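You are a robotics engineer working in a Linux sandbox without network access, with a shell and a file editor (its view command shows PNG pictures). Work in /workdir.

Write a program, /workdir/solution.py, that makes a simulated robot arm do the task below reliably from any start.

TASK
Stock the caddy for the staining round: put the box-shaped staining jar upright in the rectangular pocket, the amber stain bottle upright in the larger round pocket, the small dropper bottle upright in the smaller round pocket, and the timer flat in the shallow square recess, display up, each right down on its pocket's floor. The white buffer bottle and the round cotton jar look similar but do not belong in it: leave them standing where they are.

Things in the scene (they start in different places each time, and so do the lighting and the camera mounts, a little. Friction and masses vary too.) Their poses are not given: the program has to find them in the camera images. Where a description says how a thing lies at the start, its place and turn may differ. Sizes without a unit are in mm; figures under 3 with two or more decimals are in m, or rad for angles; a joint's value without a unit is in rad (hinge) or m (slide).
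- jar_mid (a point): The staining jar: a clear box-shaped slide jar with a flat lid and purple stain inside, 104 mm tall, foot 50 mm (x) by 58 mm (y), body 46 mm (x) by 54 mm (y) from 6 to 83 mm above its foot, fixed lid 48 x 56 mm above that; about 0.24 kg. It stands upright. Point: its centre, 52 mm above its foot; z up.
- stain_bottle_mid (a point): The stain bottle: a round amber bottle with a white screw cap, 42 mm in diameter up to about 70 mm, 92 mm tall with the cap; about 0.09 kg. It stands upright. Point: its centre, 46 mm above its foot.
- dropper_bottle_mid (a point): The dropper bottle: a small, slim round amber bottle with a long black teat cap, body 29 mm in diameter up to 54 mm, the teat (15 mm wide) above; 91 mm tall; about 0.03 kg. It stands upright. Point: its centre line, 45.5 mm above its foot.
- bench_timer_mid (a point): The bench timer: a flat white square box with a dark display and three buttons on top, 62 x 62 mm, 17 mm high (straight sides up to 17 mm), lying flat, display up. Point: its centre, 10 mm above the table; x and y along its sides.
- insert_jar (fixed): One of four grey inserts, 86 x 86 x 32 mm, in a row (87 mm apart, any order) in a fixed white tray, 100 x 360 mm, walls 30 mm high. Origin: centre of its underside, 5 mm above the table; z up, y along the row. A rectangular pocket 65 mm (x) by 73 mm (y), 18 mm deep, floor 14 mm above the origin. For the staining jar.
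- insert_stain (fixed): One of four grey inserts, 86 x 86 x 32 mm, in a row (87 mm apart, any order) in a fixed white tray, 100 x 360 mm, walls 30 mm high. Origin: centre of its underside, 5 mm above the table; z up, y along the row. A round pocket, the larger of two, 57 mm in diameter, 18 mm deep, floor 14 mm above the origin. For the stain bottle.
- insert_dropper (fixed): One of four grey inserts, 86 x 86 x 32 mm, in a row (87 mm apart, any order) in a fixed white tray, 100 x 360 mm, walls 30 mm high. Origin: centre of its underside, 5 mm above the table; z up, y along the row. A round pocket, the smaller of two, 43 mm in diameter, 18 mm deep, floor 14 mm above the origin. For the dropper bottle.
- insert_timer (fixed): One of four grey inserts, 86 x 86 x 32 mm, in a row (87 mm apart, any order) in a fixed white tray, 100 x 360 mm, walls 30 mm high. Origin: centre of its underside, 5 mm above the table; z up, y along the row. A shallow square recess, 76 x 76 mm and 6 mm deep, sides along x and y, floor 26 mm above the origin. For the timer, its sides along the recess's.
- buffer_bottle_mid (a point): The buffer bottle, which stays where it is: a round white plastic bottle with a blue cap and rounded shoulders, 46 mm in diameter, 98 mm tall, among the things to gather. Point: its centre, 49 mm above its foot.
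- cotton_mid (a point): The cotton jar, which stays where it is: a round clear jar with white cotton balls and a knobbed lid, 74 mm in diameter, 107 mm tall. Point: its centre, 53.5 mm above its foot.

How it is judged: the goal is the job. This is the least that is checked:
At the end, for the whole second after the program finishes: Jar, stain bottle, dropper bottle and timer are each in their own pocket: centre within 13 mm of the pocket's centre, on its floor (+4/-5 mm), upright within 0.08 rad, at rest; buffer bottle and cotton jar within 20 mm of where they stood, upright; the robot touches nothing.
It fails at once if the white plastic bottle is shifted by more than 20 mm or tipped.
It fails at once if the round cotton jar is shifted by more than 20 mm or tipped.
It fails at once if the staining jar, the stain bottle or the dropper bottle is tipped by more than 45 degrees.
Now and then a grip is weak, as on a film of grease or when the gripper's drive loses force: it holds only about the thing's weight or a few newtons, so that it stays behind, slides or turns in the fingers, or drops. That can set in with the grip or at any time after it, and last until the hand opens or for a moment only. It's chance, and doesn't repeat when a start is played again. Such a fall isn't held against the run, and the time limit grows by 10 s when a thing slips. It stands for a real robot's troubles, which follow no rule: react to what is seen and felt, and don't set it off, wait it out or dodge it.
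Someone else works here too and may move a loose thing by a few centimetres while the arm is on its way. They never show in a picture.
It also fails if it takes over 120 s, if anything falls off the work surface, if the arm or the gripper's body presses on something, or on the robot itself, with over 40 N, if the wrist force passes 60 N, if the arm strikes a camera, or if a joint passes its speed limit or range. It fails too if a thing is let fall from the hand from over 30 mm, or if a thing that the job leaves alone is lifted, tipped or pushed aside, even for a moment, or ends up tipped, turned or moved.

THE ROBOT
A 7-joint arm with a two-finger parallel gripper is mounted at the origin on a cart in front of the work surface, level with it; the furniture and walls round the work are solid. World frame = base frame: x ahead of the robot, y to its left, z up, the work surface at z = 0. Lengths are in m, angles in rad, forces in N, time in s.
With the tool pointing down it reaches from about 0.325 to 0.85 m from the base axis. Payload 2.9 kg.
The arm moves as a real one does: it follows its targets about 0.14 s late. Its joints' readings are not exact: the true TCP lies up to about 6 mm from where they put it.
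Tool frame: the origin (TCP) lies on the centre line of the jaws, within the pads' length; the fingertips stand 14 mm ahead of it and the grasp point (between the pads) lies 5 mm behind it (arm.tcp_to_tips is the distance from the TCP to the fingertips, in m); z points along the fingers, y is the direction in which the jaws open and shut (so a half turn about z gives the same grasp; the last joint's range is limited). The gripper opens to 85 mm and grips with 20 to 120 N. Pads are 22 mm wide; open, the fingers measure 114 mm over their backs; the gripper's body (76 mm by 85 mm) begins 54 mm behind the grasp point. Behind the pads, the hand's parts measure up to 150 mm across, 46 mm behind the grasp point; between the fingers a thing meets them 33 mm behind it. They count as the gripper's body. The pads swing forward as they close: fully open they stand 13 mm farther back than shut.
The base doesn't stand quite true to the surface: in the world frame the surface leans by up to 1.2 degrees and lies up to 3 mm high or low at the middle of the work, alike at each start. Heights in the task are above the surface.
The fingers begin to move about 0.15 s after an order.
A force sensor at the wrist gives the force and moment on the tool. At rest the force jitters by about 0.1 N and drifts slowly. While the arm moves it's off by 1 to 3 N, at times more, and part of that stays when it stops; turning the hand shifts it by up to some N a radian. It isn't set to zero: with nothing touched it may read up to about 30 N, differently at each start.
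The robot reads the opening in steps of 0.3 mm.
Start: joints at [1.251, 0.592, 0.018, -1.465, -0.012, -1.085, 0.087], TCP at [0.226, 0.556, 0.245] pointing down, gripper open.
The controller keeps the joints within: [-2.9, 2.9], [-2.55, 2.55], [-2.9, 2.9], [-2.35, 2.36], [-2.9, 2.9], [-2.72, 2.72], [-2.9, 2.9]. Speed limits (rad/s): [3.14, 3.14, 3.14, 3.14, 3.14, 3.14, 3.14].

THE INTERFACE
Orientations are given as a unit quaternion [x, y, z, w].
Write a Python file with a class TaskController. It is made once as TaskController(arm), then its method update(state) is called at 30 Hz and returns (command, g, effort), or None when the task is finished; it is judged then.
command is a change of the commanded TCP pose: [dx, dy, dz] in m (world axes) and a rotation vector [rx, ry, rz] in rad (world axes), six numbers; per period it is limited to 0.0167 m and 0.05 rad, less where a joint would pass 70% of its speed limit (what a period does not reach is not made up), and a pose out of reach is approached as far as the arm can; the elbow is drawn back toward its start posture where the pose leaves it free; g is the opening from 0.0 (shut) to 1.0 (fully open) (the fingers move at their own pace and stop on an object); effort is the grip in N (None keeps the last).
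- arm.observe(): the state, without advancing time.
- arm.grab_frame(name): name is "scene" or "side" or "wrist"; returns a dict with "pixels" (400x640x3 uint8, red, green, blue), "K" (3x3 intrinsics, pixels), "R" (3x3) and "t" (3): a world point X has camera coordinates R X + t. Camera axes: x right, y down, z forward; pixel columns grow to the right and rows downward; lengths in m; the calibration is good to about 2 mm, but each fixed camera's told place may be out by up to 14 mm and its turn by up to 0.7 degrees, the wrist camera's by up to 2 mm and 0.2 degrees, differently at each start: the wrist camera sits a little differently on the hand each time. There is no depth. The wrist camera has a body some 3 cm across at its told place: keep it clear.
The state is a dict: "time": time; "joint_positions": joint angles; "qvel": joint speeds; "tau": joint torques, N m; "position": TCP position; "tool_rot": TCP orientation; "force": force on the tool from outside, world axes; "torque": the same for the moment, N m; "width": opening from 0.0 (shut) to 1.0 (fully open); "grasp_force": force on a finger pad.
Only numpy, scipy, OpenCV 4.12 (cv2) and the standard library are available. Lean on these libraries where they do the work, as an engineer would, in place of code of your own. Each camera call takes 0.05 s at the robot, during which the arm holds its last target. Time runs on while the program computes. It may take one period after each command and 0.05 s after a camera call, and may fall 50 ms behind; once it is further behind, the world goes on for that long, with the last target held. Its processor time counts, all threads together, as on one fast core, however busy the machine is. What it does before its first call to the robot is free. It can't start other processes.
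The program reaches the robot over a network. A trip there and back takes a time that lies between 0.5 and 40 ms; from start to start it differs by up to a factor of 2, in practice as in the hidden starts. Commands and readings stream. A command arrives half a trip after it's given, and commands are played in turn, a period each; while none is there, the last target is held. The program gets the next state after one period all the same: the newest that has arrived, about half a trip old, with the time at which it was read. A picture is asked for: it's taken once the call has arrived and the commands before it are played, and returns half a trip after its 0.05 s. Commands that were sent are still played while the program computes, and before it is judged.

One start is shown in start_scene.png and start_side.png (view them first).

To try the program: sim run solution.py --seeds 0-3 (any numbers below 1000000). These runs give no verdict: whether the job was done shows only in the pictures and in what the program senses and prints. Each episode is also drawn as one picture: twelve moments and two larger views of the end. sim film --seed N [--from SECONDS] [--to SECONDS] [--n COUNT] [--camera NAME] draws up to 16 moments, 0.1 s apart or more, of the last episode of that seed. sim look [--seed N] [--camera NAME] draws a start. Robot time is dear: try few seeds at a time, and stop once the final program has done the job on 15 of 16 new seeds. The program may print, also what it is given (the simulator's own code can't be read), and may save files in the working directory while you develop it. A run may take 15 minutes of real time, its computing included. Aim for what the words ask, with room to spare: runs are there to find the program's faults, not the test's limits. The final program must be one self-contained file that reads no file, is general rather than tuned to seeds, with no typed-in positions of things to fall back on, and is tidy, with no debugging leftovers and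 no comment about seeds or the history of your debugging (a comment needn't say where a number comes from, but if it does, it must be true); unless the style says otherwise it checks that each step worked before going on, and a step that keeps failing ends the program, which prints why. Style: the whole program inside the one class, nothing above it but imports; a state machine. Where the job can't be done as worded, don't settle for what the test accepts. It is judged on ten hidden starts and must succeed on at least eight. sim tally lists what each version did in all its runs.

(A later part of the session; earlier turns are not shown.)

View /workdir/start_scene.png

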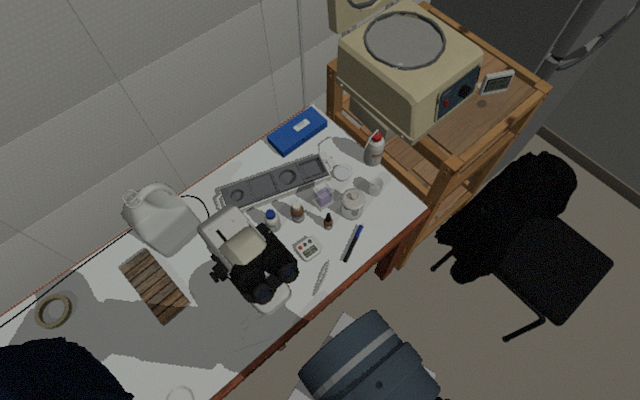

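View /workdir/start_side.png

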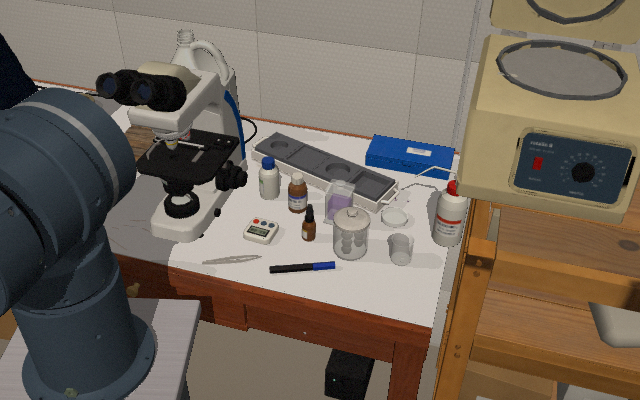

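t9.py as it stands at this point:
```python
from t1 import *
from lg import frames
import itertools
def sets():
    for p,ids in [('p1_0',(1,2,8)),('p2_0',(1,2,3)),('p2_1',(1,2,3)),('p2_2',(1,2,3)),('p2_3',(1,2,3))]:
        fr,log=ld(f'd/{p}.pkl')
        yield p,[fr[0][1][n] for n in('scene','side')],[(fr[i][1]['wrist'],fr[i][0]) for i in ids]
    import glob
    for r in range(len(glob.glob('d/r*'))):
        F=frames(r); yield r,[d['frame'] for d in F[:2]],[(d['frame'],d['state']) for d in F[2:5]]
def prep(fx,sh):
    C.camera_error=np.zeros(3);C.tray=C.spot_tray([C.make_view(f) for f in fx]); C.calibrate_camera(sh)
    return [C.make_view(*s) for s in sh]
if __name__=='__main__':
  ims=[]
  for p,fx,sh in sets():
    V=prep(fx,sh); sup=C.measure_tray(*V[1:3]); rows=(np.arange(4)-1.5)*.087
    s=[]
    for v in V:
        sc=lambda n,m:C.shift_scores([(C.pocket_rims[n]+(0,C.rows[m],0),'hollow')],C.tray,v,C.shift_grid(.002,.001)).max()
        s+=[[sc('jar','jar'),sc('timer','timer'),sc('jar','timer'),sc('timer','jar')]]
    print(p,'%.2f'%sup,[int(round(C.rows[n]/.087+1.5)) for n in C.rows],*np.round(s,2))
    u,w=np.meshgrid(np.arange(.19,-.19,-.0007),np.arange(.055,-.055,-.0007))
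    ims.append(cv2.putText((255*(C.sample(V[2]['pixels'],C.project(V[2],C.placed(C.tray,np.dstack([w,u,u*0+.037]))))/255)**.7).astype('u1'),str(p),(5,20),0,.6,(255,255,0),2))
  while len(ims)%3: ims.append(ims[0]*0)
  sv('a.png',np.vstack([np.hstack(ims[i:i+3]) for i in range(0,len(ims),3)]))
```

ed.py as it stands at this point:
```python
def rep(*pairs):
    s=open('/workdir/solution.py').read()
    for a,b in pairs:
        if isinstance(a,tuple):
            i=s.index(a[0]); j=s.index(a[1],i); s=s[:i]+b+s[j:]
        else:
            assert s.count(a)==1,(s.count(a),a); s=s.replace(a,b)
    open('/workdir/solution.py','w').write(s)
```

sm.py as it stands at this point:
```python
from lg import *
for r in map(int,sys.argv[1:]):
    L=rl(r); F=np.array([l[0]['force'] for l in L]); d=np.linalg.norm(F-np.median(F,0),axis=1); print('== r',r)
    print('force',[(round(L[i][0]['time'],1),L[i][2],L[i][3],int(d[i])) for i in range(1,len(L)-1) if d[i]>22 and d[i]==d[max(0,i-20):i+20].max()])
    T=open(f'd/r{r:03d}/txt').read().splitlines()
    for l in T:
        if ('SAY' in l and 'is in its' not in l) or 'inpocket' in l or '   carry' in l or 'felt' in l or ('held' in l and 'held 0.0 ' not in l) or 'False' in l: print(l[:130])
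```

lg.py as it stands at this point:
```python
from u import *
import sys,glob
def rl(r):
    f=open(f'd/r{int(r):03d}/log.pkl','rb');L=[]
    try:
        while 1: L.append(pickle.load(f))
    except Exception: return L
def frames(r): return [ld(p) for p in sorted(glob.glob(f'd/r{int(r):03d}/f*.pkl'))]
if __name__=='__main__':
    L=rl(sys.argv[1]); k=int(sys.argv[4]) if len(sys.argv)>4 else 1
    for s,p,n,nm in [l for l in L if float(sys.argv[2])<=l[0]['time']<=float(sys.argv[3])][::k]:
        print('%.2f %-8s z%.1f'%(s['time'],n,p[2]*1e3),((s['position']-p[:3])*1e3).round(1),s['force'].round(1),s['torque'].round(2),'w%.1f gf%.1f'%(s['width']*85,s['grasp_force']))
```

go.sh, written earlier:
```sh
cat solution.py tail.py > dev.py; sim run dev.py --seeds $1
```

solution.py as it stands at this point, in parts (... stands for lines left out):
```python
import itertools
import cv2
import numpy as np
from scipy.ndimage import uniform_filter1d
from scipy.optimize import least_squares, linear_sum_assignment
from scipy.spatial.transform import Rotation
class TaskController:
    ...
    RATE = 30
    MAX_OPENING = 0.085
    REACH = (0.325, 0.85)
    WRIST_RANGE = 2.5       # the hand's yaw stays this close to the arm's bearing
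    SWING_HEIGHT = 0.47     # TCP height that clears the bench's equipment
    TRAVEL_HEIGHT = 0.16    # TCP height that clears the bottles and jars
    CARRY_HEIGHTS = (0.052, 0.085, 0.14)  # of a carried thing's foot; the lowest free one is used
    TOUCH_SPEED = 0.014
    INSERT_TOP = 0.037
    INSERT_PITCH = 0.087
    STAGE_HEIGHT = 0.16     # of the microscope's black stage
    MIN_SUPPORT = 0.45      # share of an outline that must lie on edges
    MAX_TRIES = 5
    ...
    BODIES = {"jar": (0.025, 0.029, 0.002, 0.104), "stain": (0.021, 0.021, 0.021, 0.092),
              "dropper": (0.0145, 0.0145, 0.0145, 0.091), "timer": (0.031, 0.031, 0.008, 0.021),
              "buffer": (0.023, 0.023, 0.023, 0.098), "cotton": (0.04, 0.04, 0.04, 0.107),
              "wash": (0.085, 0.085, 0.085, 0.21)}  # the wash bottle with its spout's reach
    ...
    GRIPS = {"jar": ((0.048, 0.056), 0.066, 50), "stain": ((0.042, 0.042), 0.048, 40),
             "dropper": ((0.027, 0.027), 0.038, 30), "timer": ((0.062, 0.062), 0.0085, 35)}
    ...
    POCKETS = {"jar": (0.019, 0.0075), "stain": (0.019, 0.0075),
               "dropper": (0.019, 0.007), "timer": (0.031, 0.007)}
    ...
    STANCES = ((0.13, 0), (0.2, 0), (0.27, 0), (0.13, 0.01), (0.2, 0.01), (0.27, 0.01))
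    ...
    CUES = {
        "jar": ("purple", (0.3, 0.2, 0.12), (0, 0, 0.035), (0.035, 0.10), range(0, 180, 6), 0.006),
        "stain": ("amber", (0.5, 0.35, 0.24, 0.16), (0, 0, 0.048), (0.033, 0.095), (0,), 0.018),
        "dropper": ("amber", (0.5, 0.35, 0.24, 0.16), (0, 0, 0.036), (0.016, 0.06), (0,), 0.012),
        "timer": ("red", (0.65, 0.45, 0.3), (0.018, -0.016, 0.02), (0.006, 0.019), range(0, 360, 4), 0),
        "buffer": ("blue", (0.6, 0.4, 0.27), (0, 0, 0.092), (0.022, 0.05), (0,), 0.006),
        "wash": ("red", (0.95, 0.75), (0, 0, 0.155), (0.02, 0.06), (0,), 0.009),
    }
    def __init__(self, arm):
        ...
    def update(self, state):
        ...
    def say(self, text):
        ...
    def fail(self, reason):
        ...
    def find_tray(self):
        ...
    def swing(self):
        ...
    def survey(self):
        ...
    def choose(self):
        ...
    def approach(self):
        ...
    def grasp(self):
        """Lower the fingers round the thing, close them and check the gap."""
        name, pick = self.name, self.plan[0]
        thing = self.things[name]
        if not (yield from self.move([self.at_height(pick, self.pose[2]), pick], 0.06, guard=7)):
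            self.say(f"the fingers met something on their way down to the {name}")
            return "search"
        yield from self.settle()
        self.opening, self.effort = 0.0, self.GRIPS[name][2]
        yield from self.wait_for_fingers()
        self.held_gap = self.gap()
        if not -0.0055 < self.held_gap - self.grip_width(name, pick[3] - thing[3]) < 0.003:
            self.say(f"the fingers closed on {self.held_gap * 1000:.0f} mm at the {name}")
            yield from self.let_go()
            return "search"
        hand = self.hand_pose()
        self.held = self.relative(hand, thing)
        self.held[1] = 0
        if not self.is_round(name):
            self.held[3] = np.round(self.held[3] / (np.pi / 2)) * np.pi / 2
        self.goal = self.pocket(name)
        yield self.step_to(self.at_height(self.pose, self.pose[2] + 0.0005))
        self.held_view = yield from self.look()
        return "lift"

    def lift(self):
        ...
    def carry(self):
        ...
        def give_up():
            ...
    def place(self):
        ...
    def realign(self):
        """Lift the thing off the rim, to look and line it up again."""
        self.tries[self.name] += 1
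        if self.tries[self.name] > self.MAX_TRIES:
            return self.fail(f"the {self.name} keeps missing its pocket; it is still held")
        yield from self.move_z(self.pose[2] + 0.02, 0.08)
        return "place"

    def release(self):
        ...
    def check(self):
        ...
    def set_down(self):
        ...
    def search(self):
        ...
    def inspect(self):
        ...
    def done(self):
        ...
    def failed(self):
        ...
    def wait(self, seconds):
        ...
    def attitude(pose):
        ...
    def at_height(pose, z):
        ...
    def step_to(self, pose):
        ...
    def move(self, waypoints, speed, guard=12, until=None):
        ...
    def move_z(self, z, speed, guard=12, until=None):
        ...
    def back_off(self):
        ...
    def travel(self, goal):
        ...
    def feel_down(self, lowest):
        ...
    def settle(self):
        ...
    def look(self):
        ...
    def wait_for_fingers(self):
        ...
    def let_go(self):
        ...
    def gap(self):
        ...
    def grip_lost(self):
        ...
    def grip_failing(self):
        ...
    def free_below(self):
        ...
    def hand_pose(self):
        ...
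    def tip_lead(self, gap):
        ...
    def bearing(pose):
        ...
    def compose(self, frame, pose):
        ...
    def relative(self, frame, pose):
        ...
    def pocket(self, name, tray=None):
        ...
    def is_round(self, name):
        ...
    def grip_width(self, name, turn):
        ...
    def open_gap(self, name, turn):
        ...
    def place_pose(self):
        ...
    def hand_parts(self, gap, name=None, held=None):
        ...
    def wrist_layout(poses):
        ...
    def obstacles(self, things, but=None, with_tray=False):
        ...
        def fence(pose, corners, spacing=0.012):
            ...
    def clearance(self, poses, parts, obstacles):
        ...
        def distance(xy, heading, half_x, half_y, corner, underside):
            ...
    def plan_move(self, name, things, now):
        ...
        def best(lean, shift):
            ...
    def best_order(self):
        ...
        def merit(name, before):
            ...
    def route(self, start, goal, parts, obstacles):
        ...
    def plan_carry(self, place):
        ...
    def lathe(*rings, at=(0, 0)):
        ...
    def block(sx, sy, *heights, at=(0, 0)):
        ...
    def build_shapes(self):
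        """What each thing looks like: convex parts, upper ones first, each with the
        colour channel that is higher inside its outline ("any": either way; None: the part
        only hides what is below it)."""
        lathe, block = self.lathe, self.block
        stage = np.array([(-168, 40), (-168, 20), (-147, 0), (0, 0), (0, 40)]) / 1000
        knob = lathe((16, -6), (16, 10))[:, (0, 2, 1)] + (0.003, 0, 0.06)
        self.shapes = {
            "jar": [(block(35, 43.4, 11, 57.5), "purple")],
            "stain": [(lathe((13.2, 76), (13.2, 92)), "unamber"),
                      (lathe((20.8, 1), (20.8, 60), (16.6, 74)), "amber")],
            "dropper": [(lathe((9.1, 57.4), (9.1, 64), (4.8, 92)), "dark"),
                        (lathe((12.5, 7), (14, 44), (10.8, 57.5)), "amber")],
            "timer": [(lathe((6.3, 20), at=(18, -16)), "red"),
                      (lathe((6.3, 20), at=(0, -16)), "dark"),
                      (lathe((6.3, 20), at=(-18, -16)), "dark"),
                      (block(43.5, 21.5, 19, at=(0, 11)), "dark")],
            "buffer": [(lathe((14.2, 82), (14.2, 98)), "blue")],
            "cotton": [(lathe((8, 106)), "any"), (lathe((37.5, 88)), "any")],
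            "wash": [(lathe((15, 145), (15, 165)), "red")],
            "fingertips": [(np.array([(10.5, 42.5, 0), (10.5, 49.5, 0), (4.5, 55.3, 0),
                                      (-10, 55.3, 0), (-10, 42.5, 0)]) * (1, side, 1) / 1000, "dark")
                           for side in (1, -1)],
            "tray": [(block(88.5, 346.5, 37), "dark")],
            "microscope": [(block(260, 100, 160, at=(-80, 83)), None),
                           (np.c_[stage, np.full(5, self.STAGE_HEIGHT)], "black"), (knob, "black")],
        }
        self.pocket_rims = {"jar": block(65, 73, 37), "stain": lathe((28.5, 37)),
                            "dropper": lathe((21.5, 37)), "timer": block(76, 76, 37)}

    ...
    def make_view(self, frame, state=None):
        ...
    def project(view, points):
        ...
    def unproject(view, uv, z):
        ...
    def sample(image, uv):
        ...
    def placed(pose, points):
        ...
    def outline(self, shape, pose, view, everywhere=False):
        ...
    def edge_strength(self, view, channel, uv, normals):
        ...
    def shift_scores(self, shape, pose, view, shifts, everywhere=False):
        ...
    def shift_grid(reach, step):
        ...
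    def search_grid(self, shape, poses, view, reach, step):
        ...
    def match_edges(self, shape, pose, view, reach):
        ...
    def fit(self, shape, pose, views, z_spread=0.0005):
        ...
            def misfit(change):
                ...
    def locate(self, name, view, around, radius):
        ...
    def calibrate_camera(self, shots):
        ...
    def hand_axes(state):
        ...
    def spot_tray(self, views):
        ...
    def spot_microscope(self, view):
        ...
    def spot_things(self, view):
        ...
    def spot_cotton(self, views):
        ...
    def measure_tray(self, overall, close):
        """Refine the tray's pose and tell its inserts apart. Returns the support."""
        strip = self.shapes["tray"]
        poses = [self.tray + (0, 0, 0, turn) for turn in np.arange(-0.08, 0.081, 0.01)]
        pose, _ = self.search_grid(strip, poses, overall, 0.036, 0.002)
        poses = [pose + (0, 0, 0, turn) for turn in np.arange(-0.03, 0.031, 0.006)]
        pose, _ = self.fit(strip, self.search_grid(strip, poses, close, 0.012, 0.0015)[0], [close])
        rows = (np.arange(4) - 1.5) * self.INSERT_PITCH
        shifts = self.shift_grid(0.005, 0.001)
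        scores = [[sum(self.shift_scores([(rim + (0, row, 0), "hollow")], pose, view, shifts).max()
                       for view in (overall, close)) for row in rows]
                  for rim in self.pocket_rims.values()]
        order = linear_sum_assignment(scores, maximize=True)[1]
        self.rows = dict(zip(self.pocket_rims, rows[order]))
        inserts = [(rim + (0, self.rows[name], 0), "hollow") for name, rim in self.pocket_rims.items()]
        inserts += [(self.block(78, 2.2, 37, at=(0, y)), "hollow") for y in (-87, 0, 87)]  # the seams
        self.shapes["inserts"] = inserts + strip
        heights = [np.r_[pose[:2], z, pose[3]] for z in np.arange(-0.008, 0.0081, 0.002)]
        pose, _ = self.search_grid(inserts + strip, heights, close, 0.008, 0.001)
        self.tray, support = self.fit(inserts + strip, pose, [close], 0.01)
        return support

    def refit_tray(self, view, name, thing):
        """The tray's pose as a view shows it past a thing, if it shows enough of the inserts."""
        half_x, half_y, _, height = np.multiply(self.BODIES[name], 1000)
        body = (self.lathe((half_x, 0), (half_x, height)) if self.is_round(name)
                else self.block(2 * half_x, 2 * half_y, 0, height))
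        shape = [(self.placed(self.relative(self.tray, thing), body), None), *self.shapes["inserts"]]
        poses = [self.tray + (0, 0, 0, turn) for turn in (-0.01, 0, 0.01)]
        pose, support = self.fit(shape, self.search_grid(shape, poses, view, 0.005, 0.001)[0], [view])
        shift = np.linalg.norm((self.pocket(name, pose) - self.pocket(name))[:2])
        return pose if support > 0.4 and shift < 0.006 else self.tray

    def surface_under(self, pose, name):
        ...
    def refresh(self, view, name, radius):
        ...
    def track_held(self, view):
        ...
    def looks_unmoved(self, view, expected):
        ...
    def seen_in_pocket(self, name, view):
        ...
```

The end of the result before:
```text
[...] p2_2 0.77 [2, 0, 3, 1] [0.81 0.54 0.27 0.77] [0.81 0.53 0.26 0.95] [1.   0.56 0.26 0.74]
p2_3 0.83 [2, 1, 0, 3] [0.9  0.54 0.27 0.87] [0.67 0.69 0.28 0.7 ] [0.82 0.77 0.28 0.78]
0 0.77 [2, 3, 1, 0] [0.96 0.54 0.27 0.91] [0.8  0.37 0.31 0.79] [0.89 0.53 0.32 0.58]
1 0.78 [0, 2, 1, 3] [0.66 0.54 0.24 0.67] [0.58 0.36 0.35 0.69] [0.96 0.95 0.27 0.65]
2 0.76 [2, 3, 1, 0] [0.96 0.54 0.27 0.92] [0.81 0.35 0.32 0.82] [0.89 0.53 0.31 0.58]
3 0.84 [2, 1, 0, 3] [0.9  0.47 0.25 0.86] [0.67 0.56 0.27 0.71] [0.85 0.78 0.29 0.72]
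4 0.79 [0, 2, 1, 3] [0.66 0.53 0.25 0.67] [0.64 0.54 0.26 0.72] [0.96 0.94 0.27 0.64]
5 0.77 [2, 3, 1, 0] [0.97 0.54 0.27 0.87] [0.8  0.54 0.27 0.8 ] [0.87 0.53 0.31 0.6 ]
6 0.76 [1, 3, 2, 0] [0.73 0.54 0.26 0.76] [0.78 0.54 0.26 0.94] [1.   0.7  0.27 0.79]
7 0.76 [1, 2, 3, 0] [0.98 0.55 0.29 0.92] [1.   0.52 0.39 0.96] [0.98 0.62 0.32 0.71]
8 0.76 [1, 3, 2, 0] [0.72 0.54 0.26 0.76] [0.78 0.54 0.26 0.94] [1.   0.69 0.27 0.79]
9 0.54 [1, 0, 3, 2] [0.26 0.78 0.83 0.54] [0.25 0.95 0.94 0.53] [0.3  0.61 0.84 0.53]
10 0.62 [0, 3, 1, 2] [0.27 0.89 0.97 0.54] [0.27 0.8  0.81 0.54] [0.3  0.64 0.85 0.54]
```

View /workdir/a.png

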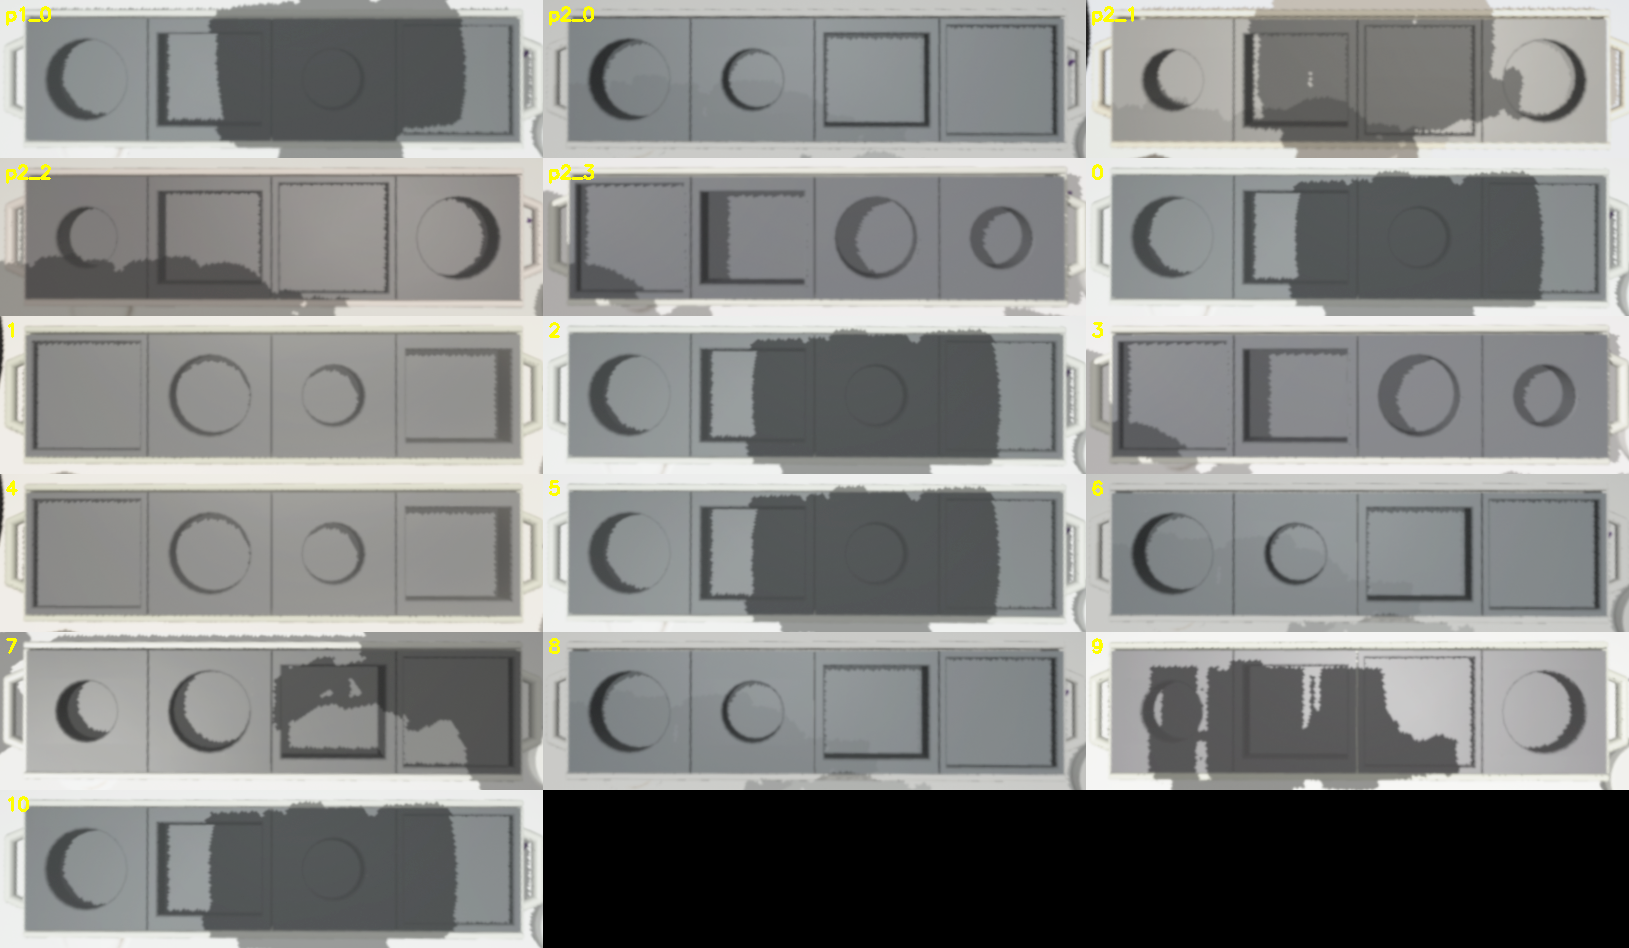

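```bash
cd /workdir && cat > t10.py <<'E'
from t9 import *
for p,fx,sh in sets():
    V=prep(fx,sh); C.measure_tray(*V[1:3])
    if p in('p2_0',9,10): C.rows['jar'],C.rows['timer']=C.rows['timer'],C.rows['jar']
    v=V[2]
    f=lambda n,a,b:C.shift_scores([(C.block(a,b,37)+(0,C.rows[n],0),'hollow')],C.tray,v,C.shift_grid(.003,.0005)).max()
    print(p,np.round([f('timer',s,s) for s in (74,76,77,78,79,80,82)],2),np.round([f('jar',s,s+8) for s in (63,64,65,66,67)],2))
E
python3 t10.py
```

```text
p1_0 [0.61 0.61 0.76 0.8  0.79 0.79 0.95] [0.58 0.71 0.83 0.85 0.86]
p2_0 [0.54 0.56 1.   1.   1.   1.   0.99] [0.56 1.   1.   1.   1.  ]
p2_1 [0.6  0.6  0.99 1.   1.   0.99 0.95] [0.74 0.98 0.99 0.99 0.99]
p2_2 [0.52 0.59 0.96 0.98 0.98 0.98 0.76] [0.76 0.99 1.   1.   1.  ]
p2_3 [0.54 0.77 0.78 0.78 0.78 0.98 0.99] [0.81 0.82 0.83 0.82 0.82]
0 [0.54 0.57 0.74 0.79 0.8  0.83 0.93] [0.57 0.77 0.89 0.9  0.9 ]
1 [0.55 0.98 0.98 0.99 0.98 0.98 0.99] [0.79 0.87 0.96 0.97 0.97]
2 [0.54 0.57 0.74 0.8  0.81 0.84 0.93] [0.58 0.76 0.89 0.89 0.9 ]
3 [0.54 0.78 0.78 0.78 0.77 0.97 0.99] [0.81 0.84 0.85 0.85 0.85]
4 [0.54 0.98 0.98 0.99 0.98 0.98 0.99] [0.78 0.88 0.96 0.97 0.97]
5 [0.55 0.56 0.73 0.8  0.8  0.83 0.93] [0.57 0.77 0.87 0.9  0.9 ]
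6 [0.55 0.78 1.   1.   1.   1.   0.98] [0.83 1.   1.   1.   1.  ]
7 [0.57 0.69 0.92 0.93 0.94 0.93 0.98] [0.75 0.94 0.98 1.   1.  ]
8 [0.54 0.77 1.   1.   1.   1.   0.98] [0.83 1.   1.   1.   1.  ]
9 [0.53 0.53 0.83 0.92 0.95 0.97 0.97] [0.69 0.71 0.9  0.92 0.92]
10 [0.53 0.55 0.74 0.8  0.81 0.83 0.93] [0.56 0.72 0.86 0.9  0.9 ]
```

```bash
cd /workdir && cat > e.py <<'E'
from ed import rep
rep(('"timer": block(76, 76, 37)}','"timer": block(78, 78, 37)}'),
(('        rows = (np.arange(4) - 1.5) * self.INSERT_PITCH\n','    def refit_tray'),
'''        rows = (np.arange(4) - 1.5) * self.INSERT_PITCH
        seams = [(self.block(78, 2.2, 37, at=(0, y)), "hollow") for y in (-87, 0, 87)]
        # The two square pockets are alike: they are told apart for good once the pose is exact.
        for reach in (0.005, 0.002):
            shifts = self.shift_grid(reach, 0.001)
            scores = [[sum(self.shift_scores([(rim + (0, row, 0), "hollow")], pose, view, shifts).max()
                           for view in (overall, close)) for row in rows]
                      for rim in self.pocket_rims.values()]
            self.rows = dict(zip(self.pocket_rims, rows[linear_sum_assignment(scores, maximize=True)[1]]))
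            rims = [(rim + (0, self.rows[name], 0), "hollow") for name, rim in self.pocket_rims.items()]
            shape = self.shapes["inserts"] = rims + seams + strip
            heights = [np.r_[pose[:2], z, pose[3]] for z in np.arange(-0.008, 0.0081, 0.002)]
            pose, _ = self.search_grid(shape, heights, close, 1.6 * reach, 0.001)
            pose, support = self.fit(shape, pose, [close], 0.01)
        self.tray = pose
        return support

'''))
E
python3 e.py; python3 t9.py
```

```text
p1_0 0.74 [2, 3, 1, 0] [0.78 0.54 0.28 0.47] [0.77 0.93 0.25 0.74] [0.79 0.78 0.39 0.57]
p2_0 0.85 [1, 3, 2, 0] [0.76 0.55 0.26 0.64] [0.79 0.63 0.25 0.93] [1.   1.   0.26 0.67]
p2_1 0.79 [2, 0, 3, 1] [0.74 0.54 0.24 0.79] [0.85 0.79 0.19 0.89] [0.98 1.   0.34 0.75]
p2_2 0.83 [2, 0, 3, 1] [0.84 0.55 0.26 0.67] [0.84 0.69 0.25 0.92] [1.   0.96 0.25 0.69]
p2_3 0.78 [2, 1, 0, 3] [0.9  0.55 0.27 0.8 ] [0.68 0.76 0.28 0.67] [0.82 0.78 0.28 0.65]
0 0.79 [2, 3, 1, 0] [0.93 0.55 0.26 0.64] [0.84 0.42 0.3  0.63] [0.84 0.78 0.31 0.59]
1 0.80 [0, 2, 1, 3] [0.66 0.77 0.24 0.64] [0.57 0.38 0.35 0.7 ] [0.96 0.98 0.27 0.53]
2 0.80 [2, 3, 1, 0] [0.93 0.55 0.27 0.63] [0.85 0.42 0.31 0.65] [0.83 0.78 0.3  0.6 ]
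3 0.81 [2, 1, 0, 3] [0.9  0.44 0.25 0.77] [0.68 0.67 0.27 0.7 ] [0.85 0.77 0.29 0.49]
4 0.82 [0, 2, 1, 3] [0.66 0.75 0.25 0.64] [0.64 0.56 0.26 0.73] [0.96 0.98 0.27 0.52]
5 0.78 [2, 3, 1, 0] [0.97 0.55 0.26 0.64] [0.81 0.58 0.27 0.71] [0.84 0.77 0.3  0.57]
6 0.84 [1, 3, 2, 0] [0.75 0.55 0.26 0.69] [0.84 0.55 0.25 0.94] [1.   0.98 0.27 0.65]
7 0.82 [1, 2, 3, 0] [0.98 0.58 0.29 0.83] [1.   0.83 0.39 0.93] [0.98 0.93 0.32 0.78]
8 0.84 [1, 3, 2, 0] [0.75 0.55 0.26 0.69] [0.84 0.55 0.25 0.94] [1.   0.98 0.27 0.66]
9 0.69 [2, 0, 3, 1] [0.85 0.55 0.26 0.82] [0.95 0.92 0.25 0.93] [0.86 0.91 0.31 0.59]
10 0.79 [2, 3, 1, 0] [0.97 0.55 0.27 0.63] [0.81 0.58 0.27 0.7 ] [0.83 0.78 0.29 0.57]
```

```bash
cd /workdir && python3 sm.py 7 8 9; grep -n "felt 10" d/r007/txt; grep -n survey -A3 d/r009/txt | head -20
```

```text
== r 7
force [(39.8, 'lift', 'stain', 28)]
 17.80   carry 0.142 room 0.014
 17.80 SAY the grip on the dropper gave way while lifting
 22.79   carry 0.142 room 0.014
 31.52   felt 3.9 mm above lowest
 33.15   inpocket dropper True [ 0.477 -0.45 ] tray [2.553 0.922] sup 0.75
 34.98 SAY the jar is 20 mm from where it was
 39.60   carry 0.054 room 0.027
 45.57   felt 10.8 mm above lowest
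 47.13   inpocket stain True [ 2.105 -1.487] tray [ 0.28  -0.726] sup 0.77
 52.85   carry 0.054 room 0.012
 59.27   felt 6.1 mm above lowest
 60.74   inpocket jar True [0.771 0.593] tray [-2.286  0.644] sup 0.75
 65.57   carry 0.087 room 0.021
 71.70   felt 5.0 mm above lowest
 73.43   inpocket timer True [ 1.809 -0.536] tray [-3.575  0.883] sup 1.00
 76.08   inpocket jar True [1.685 0.67 ] tray [-0.641 -0.928] sup 0.85
 76.08   inpocket stain True [1.973 0.954] tray [-0.542 -0.999] sup 0.73
 76.08   inpocket dropper True [ 0.198 -4.726] tray [-0.317 -0.874] sup 0.65
 76.08   inpocket timer True [ 1.369 -0.593] tray [-1.104 -0.887] sup 1.00
 76.08 SAY done: all four things are seen in their pockets
== r 8
force []
 17.37   carry 0.053 room 0.020
 24.98   felt 3.2 mm above lowest
 26.58   inpocket stain True [1.203 0.467] tray [2.375 0.454] sup 0.85
 31.42   carry 0.053 room 0.014
 37.08   felt 6.6 mm above lowest
 38.81   inpocket timer True [ 0.727 -1.744] tray [-1.831 -0.097] sup 1.00
 43.66   carry 0.053 room 0.023
 50.25   felt 5.1 mm above lowest
 51.88   inpocket dropper True [1.059 0.265] tray [-0.826  0.584] sup 0.79
 56.96   carry 0.053 room 0.031
 63.52   felt 4.4 mm above lowest
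 65.02   inpocket jar True [0.688 0.367] tray [-2.223  0.251] sup 0.79
 67.61   inpocket jar True [0.962 0.585] tray [-0.771 -0.323] sup 0.96
 67.61   inpocket stain True [1.945 0.61 ] tray [-0.921 -0.263] sup 0.78
 67.61   inpocket dropper True [ 1.431 -2.776] tray [-0.788 -0.316] sup 0.80
 67.61   inpocket timer True [ 0.537 -1.46 ] tray [-0.668 -0.206] sup 0.97
 67.61 SAY done: all four things are seen in their pockets
== r 9
force [(37.8, 'grasp', 'jar', 30), (51.6, 'lift', 'timer', 27), (68.6, 'grasp', 'stain', 27)]
 23.09   carry 0.052 room 0.017
 30.88   felt 3.3 mm above lowest
 32.52   inpocket dropper True [ 1.339 -0.112] tray [ 3.121 -0.788] sup 0.78
 38.17   carry 0.052 room 0.003
 44.70   felt 5.0 mm above lowest
 46.20   inpocket jar True [1.554 0.74 ] tray [-0.295  0.443] sup 0.74
 51.37   carry 0.052 room 0.020
 56.87   felt 5.9 mm above lowest
 58.63   inpocket timer True [0.575 0.564] tray [-2.187  0.43 ] sup 0.99
 64.69   carry 0.052 room 0.029
 65.03 SAY the grip on the stain gave way while lifting
 65.39   held 0.007749249476229103 [ 0.176  1.501  0.051 -3.855] sup 0.93
 69.03   carry 0.052 room 0.029
 75.83   felt 3.5 mm above lowest
 77.39   inpocket stain True [ 1.54  -1.272] tray [-4.757  0.583] sup 0.90
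 80.21   inpocket jar True [ 2.072 -0.279] tray [ 0.168 -0.755] sup 0.76
 80.21   inpocket stain True [-0.761 -1.181] tray [ 0.03  -0.605] sup 0.78
 80.21   inpocket dropper True [ 1.408 -0.46 ] tray [ 0.251 -0.623] sup 0.72
 80.21   inpocket timer True [-0.847  0.982] tray [ 0.066 -0.62 ] sup 1.00
 80.21 SAY done: all four things are seen in their pockets
43: 45.57   felt 10.8 mm above lowest
3:  6.80 survey None [ 0.467 -0.219  0.47  -0.437  0.   ] gap 0.0849 gf 0.0
4- 15.43 choose dropper [ 0.352 -0.33   0.27  -0.53   0.   ] gap 0.0849 gf 0.0
5- 16.93 approach dropper [ 0.352 -0.33   0.27  -0.534  0.   ] gap 0.0849 gf 0.0
6- 18.90   refresh dropper True [-2.84  -0.508  0.006 -8.07 ] sup 0.64
```

```bash
cd /workdir && python3 lg.py 7 44.2 46.2 1; python3 lg.py 7 39.0 40.4 2; sed -n 30,46p d/r007/txt
```

```text
44.20 place    z97.9 [ 0.2 -0.2  3.2] [-0.8 -1.8 -7.6] [ 0.01 -0.11  0.03] w38.7 gf41.6
44.23 place    z97.4 [ 0.3 -0.2  3.4] [-1.  -1.7 -7.8] [ 0.01 -0.1   0.02] w38.7 gf41.6
44.27 place    z96.9 [ 0.4 -0.3  3.5] [-1.1 -1.4 -7.4] [ 0.01 -0.1   0.02] w38.7 gf41.6
44.30 place    z96.5 [ 0.4 -0.3  3.7] [-0.9 -1.5 -7.4] [ 0.01 -0.1   0.02] w38.7 gf41.6
44.33 place    z96.0 [ 0.5 -0.3  3.9] [-0.9 -1.4 -7.5] [ 0.01 -0.1   0.02] w38.7 gf41.6
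44.37 place    z95.5 [ 0.6 -0.4  4.1] [-0.9 -1.4 -7.6] [ 0.01 -0.1   0.02] w38.7 gf41.6
44.40 place    z95.1 [ 0.7 -0.4  4.3] [-1.2 -1.5 -7.3] [ 0.01 -0.1   0.02] w38.7 gf41.6
44.43 place    z94.6 [ 0.8 -0.4  4.5] [-1.  -1.4 -7.4] [ 0.01 -0.1   0.03] w38.7 gf41.6
44.47 place    z94.1 [ 0.8 -0.5  4.7] [-1.  -1.5 -7.5] [ 0.01 -0.1   0.03] w38.7 gf41.6
44.50 place    z93.7 [ 0.9 -0.5  4.9] [-0.9 -1.5 -7.4] [ 0.01 -0.1   0.03] w38.7 gf41.6
44.53 place    z93.2 [ 1.  -0.6  5.1] [-1.2 -1.7 -7.3] [ 0.02 -0.1   0.03] w38.7 gf41.6
44.57 place    z92.7 [ 1.1 -0.6  5.3] [-1.  -1.6 -7.5] [ 0.02 -0.1   0.02] w38.7 gf41.6
44.60 place    z92.3 [ 1.1 -0.7  5.5] [-0.9 -1.4 -7.5] [ 0.02 -0.1   0.03] w38.7 gf41.6
44.63 place    z91.8 [ 1.2 -0.7  5.7] [-1.1 -1.5 -7.4] [ 0.02 -0.1   0.02] w38.7 gf41.6
44.67 place    z91.3 [ 1.3 -0.8  5.8] [-0.9 -1.6 -7.4] [ 0.01 -0.11  0.02] w38.7 gf41.6
44.70 place    z90.9 [ 1.3 -0.8  5.6] [-0.7 -1.4 -7.3] [ 0.   -0.13  0.02] w38.7 gf41.6
44.73 place    z90.4 [ 1.1 -0.7  5.1] [-0.9 -1.1 -7.1] [ 0.01 -0.11  0.03] w38.7 gf41.6
44.77 place    z89.9 [ 0.8 -0.5  4.5] [-0.6 -1.7 -7.2] [ 0.01 -0.1   0.02] w38.7 gf41.6
44.80 place    z89.5 [ 0.6 -0.3  3.9] [-0.8 -1.2 -7.6] [ 0.02 -0.1   0.03] w38.7 gf41.6
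44.83 place    z89.0 [ 0.4 -0.2  3.4] [-1.3 -1.6 -7.6] [ 0.02 -0.1   0.02] w38.7 gf41.6
44.87 place    z88.5 [ 0.2 -0.1  3. ] [-1.1 -1.1 -7.3] [ 0.02 -0.11  0.02] w38.7 gf41.6
44.90 place    z88.1 [ 0.1 -0.1  2.7] [-1.4 -1.7 -7.5] [ 0.02 -0.11  0.02] w38.7 gf41.6
44.93 place    z87.6 [ 0.1 -0.   2.5] [-1.3 -2.  -7.7] [ 0.01 -0.1   0.03] w38.7 gf41.6
44.97 place    z87.1 [ 0.  -0.   2.4] [-1.3 -2.  -7.7] [ 0.02 -0.11  0.03] w38.7 gf41.6
45.00 place    z86.7 [ 0.  -0.1  2.4] [-1.1 -2.  -7.9] [ 0.02 -0.11  0.03] w38.7 gf41.6
45.03 place    z86.2 [ 0.  -0.1  2.4] [-1.2 -1.9 -7.5] [ 0.02 -0.12  0.03] w38.7 gf41.6
45.07 place    z85.7 [ 0.1 -0.1  2.4] [-1.  -1.4 -7.5] [ 0.01 -0.1   0.03] w38.7 gf41.6
45.10 place    z85.3 [ 0.1 -0.1  2.4] [-0.9 -1.4 -7.3] [ 0.01 -0.1   0.02] w38.7 gf41.6
45.13 place    z84.8 [ 0.1 -0.1  2.5] [-0.8 -1.4 -7.2] [ 0.01 -0.11  0.02] w38.7 gf41.6
45.17 place    z84.3 [ 0.1 -0.1  2.5] [-0.9 -1.4 -7.3] [ 0.01 -0.1   0.02] w38.7 gf41.6
45.20 place    z83.9 [ 0.1 -0.1  2.5] [-1.4 -1.6 -7.2] [ 0.01 -0.11  0.03] w38.7 gf41.6
45.23 place    z83.4 [ 0.1 -0.1  2.5] [-1.6 -1.9 -7.2] [ 0.01 -0.11  0.02] w38.7 gf41.6
45.27 place    z82.9 [ 0.1 -0.1  2.4] [-1.4 -1.8 -7.2] [ 0.01 -0.1   0.02] w38.7 gf41.6
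45.30 place    z82.5 [ 0.1 -0.1  2.4] [-1.  -1.2 -7.4] [ 0.01 -0.1   0.02] w38.7 gf41.6
45.33 place    z82.0 [ 0.1 -0.1  2.4] [-1.4 -1.4 -7.5] [ 0.01 -0.11  0.02] w38.7 gf41.6
45.37 place    z81.5 [ 0.1 -0.1  2.4] [-1.  -1.4 -7.6] [ 0.01 -0.11  0.02] w38.7 gf41.6
45.40 place    z83.8 [0. 0. 0.] [-2.3  0.6  1.1] [0.37 0.29 0.01] w38.7 gf42.4
45.43 place    z84.8 [ 0.1 -0.2 -1. ] [-2.1  0.   0.3] [0.34 0.17 0.01] w38.7 gf42.3
45.47 place    z84.8 [ 0.2 -0.2 -1. ] [-2.9  1.7  7.1] [ 0.66  0.43 -0.  ] w38.7 gf43.0
45.50 place    z84.8 [ 0.2 -0.3 -1. ] [-3.   1.2  5.6] [ 0.61  0.43 -0.01] w38.7 gf42.9
45.53 place    z84.8 [ 0.2 -0.4 -1. ] [-3.3  1.4  7.2] [ 0.68  0.54 -0.  ] w38.7 gf43.0
45.57 release  z84.8 [ 0.2 -0.4 -1. ] [-3.5  1.8  8.8] [ 0.74  0.66 -0.  ] w38.7 gf43.2
45.60 release  z84.8 [ 0.3 -0.5 -1. ] [-3.9  1.8  8.6] [ 0.76  0.71 -0.01] w38.7 gf43.2
45.63 release  z84.8 [ 0.4 -0.6 -1. ] [-3.8  1.9  9.5] [ 0.77  0.72 -0.01] w38.7 gf43.3
45.67 release  z84.8 [ 0.4 -0.6 -1. ] [-4.1  2.1 10.3] [ 0.82  0.78 -0.01] w38.7 gf43.4
45.70 release  z84.8 [ 0.5 -0.7 -1. ] [-3.9  2.2 10.1] [ 0.79  0.77 -0.  ] w38.7 gf43.3
45.73 release  z84.8 [ 0.7 -0.8 -1.1] [-3.3 -0.4 -3.3] [0.23 0.22 0.03] w39.3 gf26.2
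45.77 release  z84.8 [ 0.8 -0.6 -1.9] [-1.1 -1.2 -6.2] [ 0.05 -0.1   0.02] w43.4 gf0.0
45.80 release  z84.8 [-0.2  0.  -3.1] [-2.9 -0.9 -7.3] [ 0.04 -0.06  0.02] w48.3 gf0.0
45.83 release  z84.8 [-0.8  0.5 -3.6] [-2.1 -1.  -7.7] [ 0.05 -0.05  0.02] w53.3 gf0.0
45.87 release  z84.8 [-0.7  0.5 -3.4] [-0.8 -1.5 -6.8] [ 0.02 -0.11  0.03] w57.7 gf0.0
45.90 release  z84.8 [-0.5  0.3 -3.1] [-1.3 -1.8 -6.3] [ 0.01 -0.11  0.02] w58.5 gf0.0
45.93 release  z84.8 [-0.5  0.2 -3.1] [-0.9 -1.5 -6.4] [ 0.   -0.12  0.02] w58.8 gf0.0
45.97 release  z84.8 [-0.6  0.2 -3.4] [-0.8 -1.7 -6.4] [ 0.   -0.12  0.02] w58.8 gf0.0
46.00 release  z84.8 [-0.8  0.3 -3.7] [-1.2 -1.6 -6.9] [ 0.03 -0.09  0.02] w58.8 gf0.0
46.03 release  z84.8 [-0.7  0.3 -3.8] [-1.2 -1.7 -7. ] [ 0.02 -0.1   0.02] w58.8 gf0.0
46.07 release  z85.3 [-0.4  0.2 -4.1] [-1.  -1.6 -6.6] [ 0.01 -0.12  0.03] w58.8 gf0.0
46.10 release  z86.4 [-0.2  0.  -5. ] [-0.9 -1.6 -6.3] [ 0.01 -0.13  0.03] w58.8 gf0.0
46.13 release  z88.0 [-0.4  0.1 -6.8] [-0.6 -1.8 -6.2] [-0.   -0.15  0.03] w58.8 gf0.0
46.17 release  z90.2 [-0.9  0.4 -9.4] [-0.7 -1.8 -6.4] [ 0.01 -0.1   0.03] w58.8 gf0.0
46.20 release  z92.9 [ -1.3   0.7 -12.5] [-0.9 -1.4 -7.4] [ 0.02 -0.09  0.03] w58.8 gf0.0
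39.00 grasp    z60.8 [-0.3  0.1 -0.9] [-0.9 -1.6 -6.9] [ 0.07 -0.09  0.01] w67.3 gf0.0
39.07 grasp    z60.8 [-0.4  0.2 -1. ] [-0.7 -1.7 -6.6] [ 0.07 -0.09  0.01] w58.0 gf0.0
39.13 grasp    z60.8 [-0.5  0.3 -1.3] [-0.5 -1.6 -6.8] [ 0.07 -0.09  0.02] w48.1 gf0.0
39.20 grasp    z60.8 [-0.6  0.2 -1.3] [-3.  -0.1 -1.2] [0.32 0.24 0.01] w39.3 gf39.9
39.27 grasp    z60.8 [-0.5  0.1 -1.3] [-0.8  0.4  7.8] [ 0.37 -0.21  0.01] w39.3 gf41.7
39.33 grasp    z60.8 [-0.4  0.  -1.3] [-0.4 -1.1  2.1] [ 0.27 -0.15  0.01] w39.3 gf41.1
39.40 grasp    z61.3 [-0.4  0.  -1.8] [-0.5 -0.1  6.2] [ 0.39 -0.15  0.01] w39.3 gf41.5
39.47 grasp    z61.3 [-0.4 -0.  -1.9] [-0.4  0.4  9.8] [ 0.53 -0.15  0.01] w39.3 gf41.8
39.53 grasp    z61.3 [-0.4 -0.  -1.9] [-0.3  1.1 12.6] [ 0.64 -0.14 -0.  ] w39.3 gf42.0
39.60 lift     z61.6 [-0.4 -0.  -2.3] [-0.5  1.5 15.4] [ 0.74 -0.14  0.  ] w39.3 gf42.3
39.73 lift     z63.5 [-0.4 -0.1 -4.1] [-0.4  2.2 20. ] [ 0.92 -0.13 -0.  ] w39.3 gf42.7
39.80 lift     z66.2 [-0.3 -0.1 -6.8] [-0.4  2.5 20.9] [ 0.99 -0.13 -0.  ] w39.3 gf42.8
39.87 lift     z68.9 [-0.4 -0.  -9.5] [-0.3  0.2  7.1] [ 0.5  -0.16  0.  ] w39.3 gf41.6
39.93 lift     z71.6 [ -0.7   0.3 -12. ] [-1.4 -1.4 -7.9] [ 0.11 -0.07  0.01] w39.3 gf40.3
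40.00 lift     z74.4 [ -0.2  -0.1 -12.9] [-1.3 -1.7 -7.8] [ 0.09 -0.07  0.02] w39.3 gf40.3
40.07 lift     z76.0 [  0.7  -0.9 -11. ] [-0.7 -2.6 -7.1] [ 0.02 -0.15  0.01] w39.3 gf40.3
40.13 lift     z76.3 [-0.2 -0.2 -7.2] [-0.9 -2.1 -7.5] [ 0.11 -0.05  0.02] w39.3 gf40.3
40.20 lift     z76.3 [ 0.  -0.4 -3.3] [-0.9 -2.3 -6.8] [ 0.07 -0.09  0.02] w39.3 gf40.3
40.27 lift     z76.3 [ 0.4 -0.6 -0.8] [-0.8 -1.8 -7.1] [ 0.07 -0.09  0.02] w39.3 gf40.3
40.33 lift     z76.6 [ 0.5 -0.5 -0.5] [-0.7 -1.9 -7.3] [ 0.07 -0.09  0.02] w39.3 gf40.3
 33.54 approach stain [ 0.635 -0.277  0.175  0.185  0.   ] gap 0.0453 gf 0.0
 34.98   refresh stain True [ 0.628 -0.877 -0.101 -5.21 ] sup 0.90
 34.98 SAY the jar is 20 mm from where it was
 36.36   refresh stain True [ -0.541  -0.304  -0.078 -27.226] sup 0.80
 37.44   refresh stain True [  0.361   0.164  -0.171 -48.158] sup 0.91
 37.44 grasp stain [ 0.436 -0.374  0.119 -0.861  0.   ] gap 0.0720 gf 0.0
 39.60   carry 0.054 room 0.027
 39.60 lift stain [ 0.436 -0.374  0.062 -0.861  0.   ] gap 0.0393 gf 42.3
 40.33   held 0.0 [-0.194 -0.312 -0.613 16.207] sup 0.87
 41.23   held 0.0 [-0.605  0.044 -1.883 14.627] sup 0.89
 41.23 carry stain [ 0.437 -0.374  0.112 -0.863  0.   ] gap 0.0393 gf 40.3
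 42.60 place stain [ 0.584 -0.348  0.112 -1.385  0.   ] gap 0.0393 gf 40.3
 43.27   held 0.0 [-0.603  0.084 -1.764  9.124] sup 0.91
 45.57   felt 10.8 mm above lowest
 45.57 release stain [ 0.584 -0.348  0.085 -1.385  0.   ] gap 0.0387 gf 43.2
 46.93 check stain [ 0.584 -0.348  0.175 -1.385  0.   ] gap 0.0588 gf 0.0
 47.13   inpocket stain True [ 2.105 -1.487] tray [ 0.28  -0.726] sup 0.77
```

```bash
cd /workdir && cat > e.py <<'E'
from ed import rep
rep(('''        self.opening, self.effort = 0.0, self.GRIPS[name][2]
        yield from self.wait_for_fingers()
        self.held_gap = self.gap()
        if not -0.0055 < self.held_gap - self.grip_width(name, pick[3] - thing[3]) < 0.003:
''','''        width, self.effort = self.grip_width(name, pick[3] - thing[3]), self.GRIPS[name][2]
        # The pads swing forward as they close; closing slowly keeps that from ramming the thing down.
        for self.opening in np.linspace(width + 0.014, width - 0.006, 13):
            yield np.zeros(6)
        self.opening = 0.0
        yield from self.wait_for_fingers()
        self.held_gap = self.gap()
        if not -0.0055 < self.held_gap - width < 0.003:
'''),
('self.pose[2] + 0.0005))','self.pose[2] + 0.002))'),
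('yield from self.move_z(self.pose[2] + 0.02, 0.08)','yield from self.move_z(self.pose[2] + 0.02, 0.08, guard=35)'),
('support > 0.4 and shift < 0.006','support > 0.35 and shift < 0.006'),
)
E
python3 e.py; time sh go.sh 0,20,21,22; python3 sm.py 11 12 13 14
```

```text
seed 0: ran (81.98 s, 5.1 s of it while the program computed)
  peaks (forces smoothed over 0.04 s; joint_speed as a share of its limit): {'wrist_N': 25.25, 'joint_speed': 0.39}
  printed:
    /workdir/d/r011
      27.3 s  the stain is in its pocket
      44.2 s  the timer is in its pocket
      49.6 s  the grip on the dropper gave way while lifting
      62.6 s  the dropper is in its pocket
      78.7 s  the jar is in its pocket
      80.0 s  done: all four things are seen in their pockets
seed 20: ran (79.45 s, 5.35 s of it while the program computed)
  peaks (forces smoothed over 0.04 s; joint_speed as a share of its limit): {'wrist_N': 19.82, 'joint_speed': 0.35}; upsets: ['jar was moved 26 mm at 9.6 s']
  printed:
    /workdir/d/r014
      18.7 s  the grip on the stain gave way while lifting
      35.4 s  the stain is in its pocket
      48.1 s  the timer is in its pocket
      60.9 s  the dropper is in its pocket
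      74.9 s  the jar is in its pocket
      77.5 s  done: all four things are seen in their pockets
seed 21: ran (28.58 s, 3.48 s of it while the program computed)
  peaks (forces smoothed over 0.04 s; joint_speed as a share of its limit): {'wrist_N': 14.93, 'joint_speed': 0.26}
  printed:
    /workdir/d/r013
      26.7 s  the stain is in its pocket
      27.2 s  giving up: there is no room for the hand at the timer or its pocket
seed 22: ran (71.38 s, 4.75 s of it while the program computed)
  peaks (forces smoothed over 0.04 s; joint_speed as a share of its limit): {'wrist_N': 23.88, 'joint_speed': 0.36}
  printed:
    /workdir/d/r012
      27.9 s  the stain is in its pocket
      42.1 s  the dropper is in its pocket
      53.8 s  the timer is in its pocket
      67.9 s  the jar is in its pocket
      69.4 s  done: all four things are seen in their pockets
seed 0 drawn, picture: /workdir/pics/film_21_0.png
seed 20 drawn, picture: /workdir/pics/film_21_20.png
seed 21 drawn, picture: /workdir/pics/film_21_21.png
seed 22 drawn, picture: /workdir/pics/film_21_22.png
4 run
== r 11
force [(33.6, 'grasp', 'timer', 25)]
 18.28   carry 0.052 room 0.014
 25.68   felt 4.2 mm above lowest
 27.27   inpocket stain True [3.259 2.295] tray [ 1.26  -1.089] sup 0.91
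 33.89   carry 0.14 room 0.011
 42.49   felt 7.4 mm above lowest
 44.23   inpocket timer True [ 0.785 -0.582] tray [-2.318 -0.601] sup 1.00
 49.58   carry 0.052 room 0.012
 49.58 SAY the grip on the dropper gave way while lifting
 50.65   felt -0.0 mm above lowest
 54.85   carry 0.052 room 0.013
 61.02   felt 4.7 mm above lowest
 62.65   inpocket dropper True [0.696 0.35 ] tray [-0.839 -0.676] sup 0.84
 67.88   carry 0.14 room 0.010
 77.17   felt 3.9 mm above lowest
 78.67   inpocket jar True [2.458 0.794] tray [ 2.05  -0.801] sup 0.89
 80.00   inpocket jar True [ 3.509 -0.934] tray [ 0.099 -0.952] sup 0.89
 80.00   inpocket stain True [2.101 1.022] tray [ 0.203 -0.761] sup 0.69
 80.00   inpocket dropper True [ 0.403 -0.685] tray [ 0.022 -0.802] sup 0.89
 80.00   inpocket timer True [ 0.484 -0.3  ] tray [-0.081 -0.718] sup 1.00
 80.00 SAY done: all four things are seen in their pockets
== r 12
force [(18.6, 'grasp', 'stain', 24)]
 18.97   carry 0.053 room 0.023
 26.32   felt 3.3 mm above lowest
 27.93   inpocket stain True [ 1.186 -0.843] tray [ 2.03  -1.422] sup 0.88
 33.61   carry 0.053 room 0.028
 40.48   felt 4.7 mm above lowest
 42.12   inpocket dropper True [ 1.493 -0.497] tray [ 0.399 -1.249] sup 0.66
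 46.98   carry 0.053 room 0.011
 52.04   felt 5.3 mm above lowest
 53.77   inpocket timer True [2.98  0.059] tray [-1.929 -1.108] sup 1.00
 60.48   carry 0.053 room 0.026
 66.38   felt 5.9 mm above lowest
 67.88   inpocket jar True [ 1.796 -0.578] tray [-1.261 -0.507] sup 0.90
 69.40   inpocket jar True [ 2.509 -0.687] tray [ 0.25  -0.833] sup 0.84
 69.40   inpocket stain True [ 1.404 -1.292] tray [ 0.462 -0.878] sup 0.70
 69.40   inpocket dropper True [0.597 2.203] tray [ 0.332 -1.043] sup 0.61
 69.40   inpocket timer True [2.607 1.284] tray [ 0.172 -0.921] sup 1.00
 69.40 SAY done: all four things are seen in their pockets
== r 13
force []
 17.79   carry 0.052 room 0.031
 25.09   felt 3.1 mm above lowest
 26.69   inpocket stain True [1.722 0.788] tray [ 3.956 -0.067] sup 0.68
 27.17 SAY giving up: there is no room for the hand at the timer or its pocket
== r 14
force [(40.5, 'grasp', 'timer', 22), (65.6, 'grasp', 'jar', 22)]
 18.66   carry 0.141 room 0.022
 18.66 SAY the grip on the stain gave way while lifting
 20.18   felt 0.2 mm above lowest
 24.79   carry 0.141 room 0.022
 33.78   felt 3.8 mm above lowest
 35.35   inpocket stain True [ 1.518 -1.068] tray [ 1.849 -0.752] sup 0.88
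 41.03   carry 0.053 room 0.010
 46.33   felt 5.7 mm above lowest
 48.13   inpocket timer True [ 2.739 -0.217] tray [-2.665 -0.18 ] sup 0.94
 53.22   carry 0.053 room 0.030
 59.18   felt 5.9 mm above lowest
 60.85   inpocket dropper True [ 0.765 -0.074] tray [-1.309 -0.522] sup 0.79
 66.18   carry 0.053 room 0.032
 73.42   felt 2.9 mm above lowest
 74.92   inpocket jar True [ 0.719 -0.729] tray [ 0.075 -0.848] sup 0.96
 77.50   inpocket jar True [0.899 0.459] tray [-0.331 -0.496] sup 0.96
 77.50   inpocket stain True [ 1.9   -1.046] tray [-0.296 -0.48 ] sup 0.85
 77.50   inpocket dropper True [0.544 3.303] tray [-0.329 -0.456] sup 0.94
 77.50   inpocket timer True [2.245 1.149] tray [-0.355 -0.488] sup 0.96
 77.50 SAY done: all four things are seen in their pockets

real	1m30.311s
user	0m0.031s
sys	0m0.000s
```

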